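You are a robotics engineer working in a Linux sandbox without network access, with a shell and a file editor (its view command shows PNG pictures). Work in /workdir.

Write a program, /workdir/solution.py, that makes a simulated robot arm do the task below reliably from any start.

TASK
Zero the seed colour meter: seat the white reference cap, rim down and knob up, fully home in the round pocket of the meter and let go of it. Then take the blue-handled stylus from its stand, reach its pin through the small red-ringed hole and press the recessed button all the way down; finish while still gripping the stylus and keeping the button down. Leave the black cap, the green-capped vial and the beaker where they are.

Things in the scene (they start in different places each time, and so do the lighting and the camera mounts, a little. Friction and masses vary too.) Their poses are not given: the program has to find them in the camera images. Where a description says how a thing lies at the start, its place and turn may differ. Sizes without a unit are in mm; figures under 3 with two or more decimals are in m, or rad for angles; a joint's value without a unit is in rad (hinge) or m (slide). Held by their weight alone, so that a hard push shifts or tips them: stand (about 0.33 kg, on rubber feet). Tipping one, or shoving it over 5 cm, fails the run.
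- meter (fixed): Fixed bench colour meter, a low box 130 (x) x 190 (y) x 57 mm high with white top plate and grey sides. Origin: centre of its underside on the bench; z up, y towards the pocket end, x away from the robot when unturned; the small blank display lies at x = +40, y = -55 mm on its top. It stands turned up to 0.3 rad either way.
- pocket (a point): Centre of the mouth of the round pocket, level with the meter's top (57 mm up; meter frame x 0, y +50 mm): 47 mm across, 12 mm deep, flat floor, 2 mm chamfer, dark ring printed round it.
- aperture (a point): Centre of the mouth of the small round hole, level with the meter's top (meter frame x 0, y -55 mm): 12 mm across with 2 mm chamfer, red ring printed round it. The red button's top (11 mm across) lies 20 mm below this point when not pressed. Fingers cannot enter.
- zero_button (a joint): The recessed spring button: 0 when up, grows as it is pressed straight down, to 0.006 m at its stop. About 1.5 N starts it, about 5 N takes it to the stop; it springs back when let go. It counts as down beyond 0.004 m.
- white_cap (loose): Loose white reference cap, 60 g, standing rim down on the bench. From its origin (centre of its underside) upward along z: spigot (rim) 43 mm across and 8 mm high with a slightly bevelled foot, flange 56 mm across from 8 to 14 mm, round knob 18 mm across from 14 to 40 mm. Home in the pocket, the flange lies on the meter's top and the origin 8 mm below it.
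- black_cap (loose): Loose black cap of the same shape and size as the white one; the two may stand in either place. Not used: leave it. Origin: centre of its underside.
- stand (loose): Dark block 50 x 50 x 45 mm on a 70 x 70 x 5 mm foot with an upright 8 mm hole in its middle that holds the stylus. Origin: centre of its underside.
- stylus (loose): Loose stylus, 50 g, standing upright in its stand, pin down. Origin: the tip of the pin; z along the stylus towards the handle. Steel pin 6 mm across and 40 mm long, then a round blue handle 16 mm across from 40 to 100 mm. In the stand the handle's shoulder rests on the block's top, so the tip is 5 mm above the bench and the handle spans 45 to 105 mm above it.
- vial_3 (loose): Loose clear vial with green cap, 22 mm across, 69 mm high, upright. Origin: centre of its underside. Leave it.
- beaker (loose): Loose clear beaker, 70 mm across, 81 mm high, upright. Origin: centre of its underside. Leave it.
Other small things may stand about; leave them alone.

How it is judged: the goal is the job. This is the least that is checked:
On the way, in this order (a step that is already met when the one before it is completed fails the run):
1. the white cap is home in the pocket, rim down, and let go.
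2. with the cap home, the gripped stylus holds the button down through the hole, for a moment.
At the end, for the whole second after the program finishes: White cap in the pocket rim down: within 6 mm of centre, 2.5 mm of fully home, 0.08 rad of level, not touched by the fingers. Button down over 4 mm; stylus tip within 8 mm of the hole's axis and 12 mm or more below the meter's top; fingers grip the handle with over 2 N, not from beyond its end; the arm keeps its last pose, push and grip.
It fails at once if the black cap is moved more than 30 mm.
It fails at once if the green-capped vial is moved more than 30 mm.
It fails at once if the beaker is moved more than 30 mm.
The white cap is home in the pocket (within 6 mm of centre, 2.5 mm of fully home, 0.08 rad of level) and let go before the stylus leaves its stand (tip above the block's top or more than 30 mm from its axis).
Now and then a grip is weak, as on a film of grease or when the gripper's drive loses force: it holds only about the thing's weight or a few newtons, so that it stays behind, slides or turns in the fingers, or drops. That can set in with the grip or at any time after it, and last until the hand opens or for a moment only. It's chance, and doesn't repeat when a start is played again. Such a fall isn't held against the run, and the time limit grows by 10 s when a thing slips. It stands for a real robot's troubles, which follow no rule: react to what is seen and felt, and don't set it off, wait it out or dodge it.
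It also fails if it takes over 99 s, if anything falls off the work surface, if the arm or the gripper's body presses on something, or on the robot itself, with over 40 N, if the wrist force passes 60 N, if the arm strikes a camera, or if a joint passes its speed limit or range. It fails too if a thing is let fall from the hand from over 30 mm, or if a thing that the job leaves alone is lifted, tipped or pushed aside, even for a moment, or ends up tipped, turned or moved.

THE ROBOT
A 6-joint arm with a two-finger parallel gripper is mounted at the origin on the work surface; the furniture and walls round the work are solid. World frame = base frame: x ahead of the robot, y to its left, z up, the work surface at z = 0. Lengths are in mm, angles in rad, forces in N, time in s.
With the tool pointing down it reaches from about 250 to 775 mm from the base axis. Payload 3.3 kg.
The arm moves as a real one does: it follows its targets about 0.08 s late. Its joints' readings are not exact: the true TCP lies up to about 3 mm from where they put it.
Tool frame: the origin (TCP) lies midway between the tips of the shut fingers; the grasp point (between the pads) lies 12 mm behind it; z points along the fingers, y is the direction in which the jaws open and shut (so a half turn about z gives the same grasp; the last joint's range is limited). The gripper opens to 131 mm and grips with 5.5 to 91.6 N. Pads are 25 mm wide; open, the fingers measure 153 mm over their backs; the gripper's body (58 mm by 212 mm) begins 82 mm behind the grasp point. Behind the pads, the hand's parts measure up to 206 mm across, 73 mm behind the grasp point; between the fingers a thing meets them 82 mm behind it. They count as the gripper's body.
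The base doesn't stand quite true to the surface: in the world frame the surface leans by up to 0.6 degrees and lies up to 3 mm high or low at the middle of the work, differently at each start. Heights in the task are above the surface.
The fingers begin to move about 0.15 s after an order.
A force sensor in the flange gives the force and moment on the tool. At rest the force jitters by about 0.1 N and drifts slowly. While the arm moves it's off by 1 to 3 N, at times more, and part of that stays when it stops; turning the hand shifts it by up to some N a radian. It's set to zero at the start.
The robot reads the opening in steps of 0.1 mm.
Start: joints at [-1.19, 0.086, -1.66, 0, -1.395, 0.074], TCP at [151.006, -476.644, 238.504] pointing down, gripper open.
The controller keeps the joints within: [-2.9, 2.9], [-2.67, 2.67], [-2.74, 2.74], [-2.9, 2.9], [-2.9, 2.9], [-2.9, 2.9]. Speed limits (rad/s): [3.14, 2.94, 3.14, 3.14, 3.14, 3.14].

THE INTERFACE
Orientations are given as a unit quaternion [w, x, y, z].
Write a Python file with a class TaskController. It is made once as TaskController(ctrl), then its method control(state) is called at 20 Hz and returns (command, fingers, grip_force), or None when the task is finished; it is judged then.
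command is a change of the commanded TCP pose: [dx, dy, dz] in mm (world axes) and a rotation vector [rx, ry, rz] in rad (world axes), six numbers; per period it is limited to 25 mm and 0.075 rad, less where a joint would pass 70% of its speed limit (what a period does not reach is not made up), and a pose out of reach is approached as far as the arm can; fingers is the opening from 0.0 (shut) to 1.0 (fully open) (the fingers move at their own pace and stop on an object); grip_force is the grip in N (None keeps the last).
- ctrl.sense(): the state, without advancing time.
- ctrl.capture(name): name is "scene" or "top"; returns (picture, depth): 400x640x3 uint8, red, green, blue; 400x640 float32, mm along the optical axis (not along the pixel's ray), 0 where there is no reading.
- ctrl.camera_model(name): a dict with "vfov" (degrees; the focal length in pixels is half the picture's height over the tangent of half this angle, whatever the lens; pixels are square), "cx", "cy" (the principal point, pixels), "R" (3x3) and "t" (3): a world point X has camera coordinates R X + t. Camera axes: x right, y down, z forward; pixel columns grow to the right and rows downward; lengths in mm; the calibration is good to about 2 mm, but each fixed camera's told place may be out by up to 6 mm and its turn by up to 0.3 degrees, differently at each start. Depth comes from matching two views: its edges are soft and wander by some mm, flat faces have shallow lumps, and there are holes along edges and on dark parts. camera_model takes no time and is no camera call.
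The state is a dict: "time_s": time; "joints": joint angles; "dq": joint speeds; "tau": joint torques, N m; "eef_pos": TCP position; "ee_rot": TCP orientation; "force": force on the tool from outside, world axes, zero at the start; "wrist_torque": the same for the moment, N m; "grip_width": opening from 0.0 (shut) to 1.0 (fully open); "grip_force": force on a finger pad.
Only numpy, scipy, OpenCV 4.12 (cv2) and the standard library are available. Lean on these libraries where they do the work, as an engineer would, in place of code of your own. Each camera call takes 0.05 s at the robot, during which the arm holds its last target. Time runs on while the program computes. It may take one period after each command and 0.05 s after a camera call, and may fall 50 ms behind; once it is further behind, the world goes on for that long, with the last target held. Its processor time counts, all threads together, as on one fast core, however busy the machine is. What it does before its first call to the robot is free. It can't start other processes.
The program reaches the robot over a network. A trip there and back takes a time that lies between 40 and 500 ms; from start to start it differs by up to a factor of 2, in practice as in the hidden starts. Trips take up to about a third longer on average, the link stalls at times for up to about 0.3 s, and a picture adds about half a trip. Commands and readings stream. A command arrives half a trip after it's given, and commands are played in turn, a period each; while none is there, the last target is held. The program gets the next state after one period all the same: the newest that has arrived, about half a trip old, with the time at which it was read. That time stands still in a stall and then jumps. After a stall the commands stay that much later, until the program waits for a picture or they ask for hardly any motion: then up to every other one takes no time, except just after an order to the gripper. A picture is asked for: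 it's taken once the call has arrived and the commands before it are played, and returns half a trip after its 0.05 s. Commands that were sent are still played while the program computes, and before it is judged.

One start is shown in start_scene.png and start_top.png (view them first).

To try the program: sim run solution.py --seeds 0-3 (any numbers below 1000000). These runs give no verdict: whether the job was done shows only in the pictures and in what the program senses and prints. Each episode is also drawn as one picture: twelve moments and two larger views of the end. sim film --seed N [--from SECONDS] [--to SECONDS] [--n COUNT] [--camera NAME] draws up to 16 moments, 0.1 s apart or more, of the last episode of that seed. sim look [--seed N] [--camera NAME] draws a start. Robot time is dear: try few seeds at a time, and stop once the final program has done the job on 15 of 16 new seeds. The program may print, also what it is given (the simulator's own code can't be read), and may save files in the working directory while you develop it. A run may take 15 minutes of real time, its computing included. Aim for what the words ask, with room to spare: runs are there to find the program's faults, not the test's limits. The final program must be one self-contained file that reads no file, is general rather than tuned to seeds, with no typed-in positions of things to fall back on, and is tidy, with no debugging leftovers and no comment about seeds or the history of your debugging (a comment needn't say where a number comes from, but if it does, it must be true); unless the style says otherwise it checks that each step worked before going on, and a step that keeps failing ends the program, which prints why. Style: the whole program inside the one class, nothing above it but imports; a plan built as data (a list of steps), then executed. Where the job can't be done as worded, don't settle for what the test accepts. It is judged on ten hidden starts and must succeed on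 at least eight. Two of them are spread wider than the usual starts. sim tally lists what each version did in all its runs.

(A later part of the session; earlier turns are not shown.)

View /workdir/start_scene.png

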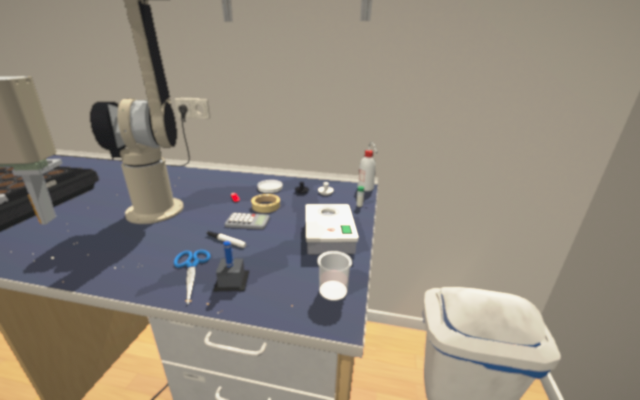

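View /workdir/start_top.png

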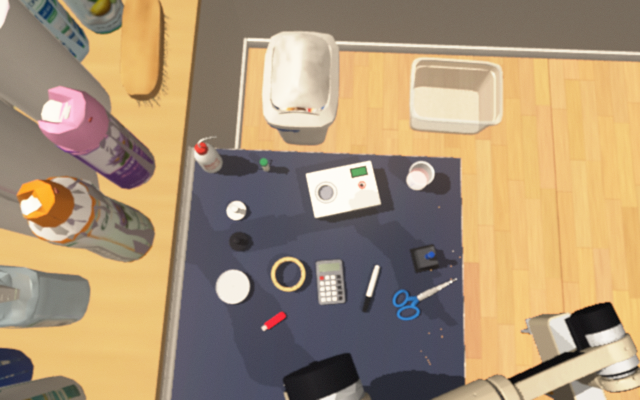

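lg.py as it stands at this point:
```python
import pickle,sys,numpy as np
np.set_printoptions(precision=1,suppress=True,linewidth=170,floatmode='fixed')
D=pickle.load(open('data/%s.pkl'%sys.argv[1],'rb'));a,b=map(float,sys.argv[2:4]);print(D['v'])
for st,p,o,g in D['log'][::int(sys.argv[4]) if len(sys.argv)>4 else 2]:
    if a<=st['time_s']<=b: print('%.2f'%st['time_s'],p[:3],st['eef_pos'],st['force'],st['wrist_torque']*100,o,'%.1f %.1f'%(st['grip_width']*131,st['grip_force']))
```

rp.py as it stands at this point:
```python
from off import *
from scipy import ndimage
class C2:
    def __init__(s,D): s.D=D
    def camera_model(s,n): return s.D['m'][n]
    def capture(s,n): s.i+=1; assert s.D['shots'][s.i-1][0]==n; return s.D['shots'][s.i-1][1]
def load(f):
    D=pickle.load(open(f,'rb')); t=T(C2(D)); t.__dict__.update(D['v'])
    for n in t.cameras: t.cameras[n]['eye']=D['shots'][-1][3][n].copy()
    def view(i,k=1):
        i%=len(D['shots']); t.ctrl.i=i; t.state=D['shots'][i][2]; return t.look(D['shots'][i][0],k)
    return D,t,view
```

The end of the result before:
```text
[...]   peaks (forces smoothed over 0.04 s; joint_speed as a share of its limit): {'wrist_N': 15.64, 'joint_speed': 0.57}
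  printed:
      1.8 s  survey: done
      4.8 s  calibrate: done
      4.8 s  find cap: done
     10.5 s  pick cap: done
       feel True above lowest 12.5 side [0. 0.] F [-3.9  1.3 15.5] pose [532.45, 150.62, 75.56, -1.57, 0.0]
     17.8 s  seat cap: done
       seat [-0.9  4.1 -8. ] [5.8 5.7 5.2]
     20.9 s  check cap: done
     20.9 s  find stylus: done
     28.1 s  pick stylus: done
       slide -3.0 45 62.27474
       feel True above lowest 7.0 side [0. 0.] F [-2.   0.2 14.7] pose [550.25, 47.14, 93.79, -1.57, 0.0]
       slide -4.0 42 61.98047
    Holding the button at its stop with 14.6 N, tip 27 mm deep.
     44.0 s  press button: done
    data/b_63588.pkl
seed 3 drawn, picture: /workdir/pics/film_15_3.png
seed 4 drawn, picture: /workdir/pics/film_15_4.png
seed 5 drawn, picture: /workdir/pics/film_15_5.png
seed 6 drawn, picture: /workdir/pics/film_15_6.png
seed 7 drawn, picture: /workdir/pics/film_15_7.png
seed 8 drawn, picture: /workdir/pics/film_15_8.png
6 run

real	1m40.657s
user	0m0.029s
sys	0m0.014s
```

```bash
cd /workdir; python3 lg.py b_63588 9 18.5 4 | cut -c1-150; python3 lg.py b_52885 35 41 3| cut -c1-150
cat > o5.py <<'E'
from rp import *
out=[]
for f in sorted(glob.glob('data/b_*')):
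    D,t,view=load(f); print(f)
    for i in (-2,-1):
        v=view(i); tip=t.state['eef_pos']-[0,0,64]; s=tip-v['camera']['eye']; a=np.cross(s,t.UP)/np.hypot(*s[:2])
        g=tip+np.arange(125,0,-.2)[:,None,None]*t.UP+np.arange(-15,15,.2)[:,None]*a
        c=t.sample(v,v['colour'],g); b=np.clip((c[...,2]-c[...,0])*2.5,0,255).astype('u1')
        im=np.vstack([c[...,::-1].astype('u1'),cv2.applyColorMap(b,cv2.COLORMAP_TURBO)]); im[[125,425,750,1050]]=255; out.append(im)
cv2.imwrite('pics/c.png',np.hstack(out))
E
python3 o5.py
```

View /workdir/pics/c.png

```text
{'meter': array([540.9, 101.3,  57.9]), 'meter_axes': array([[ 1.0,  0.2, -0.0],
       [-0.2,  1.0,  0.0]]), 'bench': array([-0.0, -0.0,  3.5]), 'cap': array([531.6, 154.7,  50.0]), 'tip': array([ 424.6, -304.5,    6.7]), 'hold': 
9.11 [426.6 286.0  21.4] [426.3 285.9  21.5] [-0.7  0.9  0.4] [-1.0  1.7  1.7] 16.22222222222222 46.1 0.0
9.31 [426.6 286.0  21.4] [426.4 285.7  21.6] [-1.0  1.0 -0.0] [0.9 1.2 1.5] 0.0 28.8 0.0
9.48 [426.6 286.0  21.4] [426.5 285.6  21.6] [-0.8  1.4  0.1] [ 1.8 -0.6  2.7] 0.0 20.5 0.0
9.68 [426.6 286.0  26.4] [426.5 285.6  21.6] [-1.1  1.2  0.5] [0.0 4.7 1.9] 0.0 17.2 30.0
9.91 [426.6 286.0  46.3] [426.5 285.6  21.6] [-1.3  1.0  0.6] [0.3 5.4 3.0] 0.0 17.2 30.0
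10.11 [426.6 286.0  73.2] [425.3 284.6  25.9] [-1.6  1.3 -2.1] [-1.0  4.2  1.9] 0.0 17.2 30.0
10.28 [426.6 286.0  95.9] [425.5 284.8  46.0] [-0.1  1.8  0.6] [0.7 0.4 0.7] 0.0 17.2 30.0
10.51 [426.6 286.0 104.7] [426.9 285.9  78.4] [-0.9  1.2 -1.1] [-0.6  2.0  2.9] 0.0 17.2 30.0
10.72 [436.7 273.1 104.7] [427.1 286.0 100.6] [-0.6  0.8 -0.5] [-0.1  0.9  1.4] 0.0 17.2 30.0
10.91 [463.1 239.2 104.7] [427.3 285.3 105.6] [-1.7  1.4 -1.4] [5.7 8.0 1.2] 0.0 17.2 30.0
11.02 [495.9 197.4 104.7] [431.4 279.7 105.9] [-1.3  2.9 -1.3] [10.1  9.3  2.0] 0.0 17.2 30.0
11.30 [522.3 163.6 104.7] [463.8 239.3 107.3] [ 1.8 -1.2  0.1] [-26.8 -21.0   1.1] 0.0 17.2 30.0
11.53 [532.5 150.6 104.7] [480.3 217.2 106.4] [ 0.7  1.1 -1.1] [2.9 4.0 1.1] 0.0 17.2 30.0
11.71 [532.5 150.6  95.0] [509.9 179.9 106.2] [-0.9  0.4 -1.0] [-5.7 -3.2  2.2] 0.0 17.2 30.0
11.92 [532.5 150.6  94.0] [530.2 153.8 105.6] [-0.1  0.2 -0.9] [-8.6 -6.0  2.9] 0.0 17.2 30.0
12.12 [532.5 150.6  94.0] [532.6 150.5 103.4] [-1.4  1.6  0.6] [-1.9  5.1  2.5] 0.0 17.2 30.0
12.32 [532.5 150.6  94.0] [532.1 150.4  94.5] [-1.0  1.4 -1.0] [-1.0  2.9  1.3] 0.0 17.2 30.0
12.51 [532.5 150.6  94.0] [532.5 150.5  94.4] [-0.6  0.9 -0.4] [ 1.0 -0.4  2.6] 0.0 17.2 30.0
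12.72 [532.5 150.6  93.1] [532.3 150.3  94.1] [-0.5  1.0 -0.4] [0.2 0.9 0.4] 0.0 17.2 30.0
12.91 [532.5 150.6  91.9] [532.4 150.2  94.0] [-0.4  1.1 -0.6] [-0.2  1.2  1.8] 0.0 17.2 30.0
13.07 [532.5 150.6  91.1] [532.6 150.2  93.6] [-0.6  1.1 -0.6] [0.1 3.3 3.3] 0.0 17.2 30.0
13.31 [532.5 150.6  90.4] [532.9 150.3  93.0] [-0.3  1.3 -0.5] [-0.1 -0.2  1.8] 0.0 17.2 30.0
13.51 [532.5 150.6  89.2] [532.6 150.2  91.6] [-0.3  0.7 -0.7] [-0.4  1.1  1.5] 0.0 17.2 30.0
13.71 [532.5 150.6  88.2] [532.6 150.2  90.7] [-0.6  1.0 -0.7] [0.3 1.0 1.1] 0.0 17.2 30.0
13.92 [532.5 150.6  87.2] [532.5 150.2  89.3] [-0.3  1.6 -0.6] [1.2 0.8 1.5] 0.0 17.2 30.0
14.12 [532.5 150.6  86.0] [532.5 150.2  88.4] [-0.7  1.5 -0.6] [2.2 2.2 2.1] 0.0 17.2 30.0
14.32 [532.5 150.6  84.8] [532.6 150.2  87.3] [-0.4  1.2 -0.5] [1.0 1.4 1.2] 0.0 17.2 30.0
14.52 [532.5 150.6  83.6] [532.5 150.3  86.1] [-0.3  1.2 -0.6] [0.8 0.3 0.8] 0.0 17.2 30.0
14.72 [532.5 150.6  82.5] [532.5 150.5  85.1] [-0.3  0.9 -0.6] [-0.2  1.2  0.6] 0.0 17.2 30.0
14.92 [532.5 150.6  81.7] [532.5 150.5  83.8] [-0.6  0.8 -0.8] [-0.5  0.5  1.1] 0.0 17.2 30.0
15.12 [532.5 150.6  80.5] [532.5 150.5  82.9] [-0.6  0.9 -0.7] [1.8 0.5 2.3] 0.0 17.2 30.0
15.32 [532.5 150.6  79.3] [532.5 150.5  81.7] [-0.7  1.1 -0.5] [1.3 0.7 1.8] 0.0 17.2 30.0
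15.52 [532.5 150.6  78.1] [532.5 150.5  80.5] [-0.7  1.1 -0.4] [-1.1  0.1  1.4] 0.0 17.2 30.0
15.72 [532.5 150.6  76.9] [532.5 150.5  79.3] [-0.7  0.9 -0.5] [0.7 1.0 2.4] 0.0 17.2 30.0
15.92 [532.5 150.6  75.7] [532.5 150.5  78.2] [-0.5  1.0 -0.0] [1.1 0.9 2.5] 0.0 17.2 30.0
16.12 [532.5 150.6  75.1] [533.0 150.6  77.7] [-1.8  1.9  7.7] [10.5 22.6  1.8] 0.0 17.2 30.0
16.32 [532.5 150.6  75.6] [533.3 150.7  77.5] [-4.2  2.2 14.8] [23.5 63.3  0.6] 0.0 17.2 30.0
16.51 [532.5 150.6  75.6] [533.4 150.7  77.5] [-4.7  2.4 15.2] [17.6 73.5  0.0] 0.0 17.2 30.0
16.70 [532.5 150.6  76.3] [533.4 150.7  77.5] [-4.6  2.2 15.1] [16.7 70.6 -0.1] 0.0 17.2 30.0
16.93 [532.5 150.6  78.5] [533.4 150.7  77.5] [-4.6  2.1 15.1] [19.5 69.9  1.5] 0.0 17.2 30.0
17.11 [532.5 150.6  78.5] [533.4 150.7  77.5] [-4.5  2.2 15.2] [18.1 71.7  0.4] 0.0 17.2 30.0
17.32 [532.5 150.6  78.5] [533.4 150.7  77.4] [-4.5  2.4 15.0] [17.5 70.9  0.4] 46.0 17.2 30.0
17.51 [532.5 150.6  78.5] [533.4 150.7  77.4] [-4.7  2.2 15.2] [17.1 71.3 -0.5] 46.0 17.2 30.0
17.60 [532.5 150.6  78.5] [533.4 150.7  77.5] [-4.8  2.2 15.1] [16.5 70.7  0.7] 46.0 17.2 30.0
17.90 [532.5 150.6  97.1] [532.7 150.4  77.3] [-1.0  1.0  0.1] [1.3 2.2 2.4] 46.0 45.4 0.0
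18.12 [532.5 150.6 137.1] [532.0 150.2  77.3] [-0.6  0.9  0.0] [1.3 1.3 1.6] 46.0 46.1 0.0
18.31 [532.5 150.6 163.7] [528.8 149.0  85.4] [-0.9 -0.2 -1.7] [-0.7  4.5  2.0] 46.0 46.1 0.0
{'meter': array([569.8, -71.2,  60.2]), 'meter_axes': array([[ 1.0, -0.3, -0.0],
       [ 0.3,  1.0, -0.0]]), 'bench': array([-0.0, -0.0,  8.0]), 'cap': array([584.0, -22.9,  52.2]), 'tip': array([ 547.6, -311.4,    8.6]), 'hold': 
35.10 [ 555.8 -124.4  101.4] [ 556.0 -124.7  103.2] [-0.0  0.9  1.0] [2.3 7.2 0.6] 0.0 15.7 7.5
35.25 [ 555.8 -124.4  100.5] [ 555.9 -124.7  102.2] [0.1 0.7 1.0] [ 2.8  3.2 -0.0] 0.0 15.7 7.5
35.39 [ 555.8 -124.4   99.9] [ 555.9 -124.7  101.7] [-0.5  0.8  1.0] [1.7 3.1 0.0] 0.0 15.7 7.5
35.55 [ 555.8 -124.4   99.1] [ 555.9 -124.6  100.8] [-0.5  0.9  1.0] [2.3 3.8 1.1] 0.0 15.7 7.5
35.70 [ 555.8 -124.4   98.4] [ 555.8 -124.6  100.2] [-0.4  0.7  0.8] [ 3.6  4.3 -0.5] 0.0 15.7 7.5
35.85 [ 555.8 -124.4   97.6] [ 555.9 -124.6   99.4] [-0.2  0.6  1.0] [ 2.8  3.7 -0.3] 0.0 15.7 7.5
35.98 [ 555.8 -124.4   96.9] [ 555.8 -124.6   98.7] [-0.3  0.6  0.9] [ 3.8  3.0 -0.5] 0.0 15.7 7.5
36.15 [ 555.8 -124.4   96.1] [ 555.9 -124.6   97.9] [-0.1  1.1  0.9] [ 4.5  4.1 -1.3] 0.0 15.7 7.5
36.30 [ 555.8 -124.4   95.3] [ 555.9 -124.6   97.1] [0.2 1.0 1.1] [ 2.0  3.5 -0.2] 0.0 15.7 7.5
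36.45 [ 555.8 -124.4   94.5] [ 555.9 -124.6   96.3] [-0.1  1.0  0.8] [ 3.3  2.8 -1.4] 0.0 15.7 7.5
36.60 [ 555.8 -124.4   93.7] [ 555.8 -124.6   95.5] [-0.1  0.9  1.1] [5.3 2.9 0.6] 0.0 15.7 7.5
36.76 [ 555.8 -124.4   93.0] [ 555.8 -124.6   94.7] [0.3 0.8 0.9] [ 1.7  3.0 -1.6] 0.0 15.7 7.5
36.90 [ 555.8 -124.4   92.2] [ 555.9 -124.6   94.0] [0.1 0.8 0.8] [ 4.0  4.0 -1.3] 0.0 15.7 7.5
37.05 [ 555.8 -124.4   91.5] [ 555.9 -124.6   93.2] [0.1 0.8 0.7] [ 2.1  4.3 -0.1] 0.0 15.7 7.5
37.20 [ 555.8 -124.4   90.8] [ 555.9 -124.6   92.6] [-0.1  1.0  0.9] [4.0 6.9 0.8] 0.0 15.1 40.0
37.27 [ 555.8 -124.4   90.5] [ 555.8 -124.6   92.3] [-0.7  0.9  1.6] [ 3.1 11.1 -0.2] 0.0 15.1 40.0
37.50 [ 555.8 -124.4   90.2] [ 555.9 -124.6   91.3] [-0.2  0.7  1.9] [ 3.2  9.9 -1.1] 0.0 15.1 40.0
37.64 [ 555.8 -124.4   89.4] [ 555.9 -124.6   91.2] [-0.5  1.0  2.1] [ 5.3 19.1 -0.6] 0.0 15.1 40.0
37.80 [ 555.8 -124.4   89.0] [ 556.0 -124.6   90.8] [-0.4  1.0  2.4] [ 4.2 12.2  0.2] 0.0 15.1 40.0
37.95 [ 555.8 -124.4   88.1] [ 555.9 -124.6   89.9] [-0.1  0.6  2.8] [ 2.3  5.7 -0.2] 0.0 15.1 40.0
38.10 [ 555.8 -124.4   87.5] [ 555.9 -124.6   89.3] [-0.4  0.7  3.7] [ 4.5 12.0 -0.3] 0.0 15.1 40.0
38.26 [ 555.8 -124.4   86.7] [ 555.9 -124.6   88.4] [-0.3  0.6  3.8] [3.3 9.2 0.3] 0.0 15.1 40.0
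38.39 [ 555.8 -124.4   86.1] [ 555.9 -124.6   87.9] [-0.5  0.4  4.2] [ 4.0 13.7  0.0] 0.0 15.1 40.0
38.55 [ 555.8 -124.4   85.3] [ 555.9 -124.6   87.1] [-0.4  0.8  6.0] [ 5.7 14.8  0.3] 0.0 15.1 40.0
38.70 [ 555.8 -124.4   85.2] [ 556.0 -124.6   87.0] [-1.5  0.7  9.2] [12.8 41.1  0.4] 0.0 15.1 40.0
38.83 [ 555.8 -124.4   85.6] [ 556.1 -124.7   86.8] [-2.6  0.9 13.3] [18.2 68.9  1.3] 0.0 15.1 40.0
39.00 [ 555.8 -124.4   85.6] [ 556.2 -124.7   86.8] [-3.1  1.0 13.6] [18.9 77.9  1.0] 0.0 15.1 40.0
39.14 [ 555.8 -124.4   85.6] [ 556.2 -124.7   86.8] [-2.8  1.2 13.5] [18.6 78.7  1.1] 0.0 15.1 40.0
39.58 [ 555.8 -124.4   85.6] [ 556.2 -124.7   86.8] [-2.8  1.1 13.3] [19.0 78.5  0.7] 0.0 15.1 40.0
39.70 [ 555.8 -124.4   85.6] [ 556.2 -124.7   86.8] [-2.7  1.1 13.6] [19.7 76.8  0.3] 0.0 15.1 40.0
39.88 [ 555.8 -124.4   85.6] [ 556.2 -124.7   86.8] [-2.8  1.4 13.5] [20.0 77.4  1.6] 0.0 15.1 40.0
data/b_1138.pkl
data/b_29447.pkl
data/b_39485.pkl
data/b_52885.pkl
data/b_63588.pkl
data/b_7978.pkl
```

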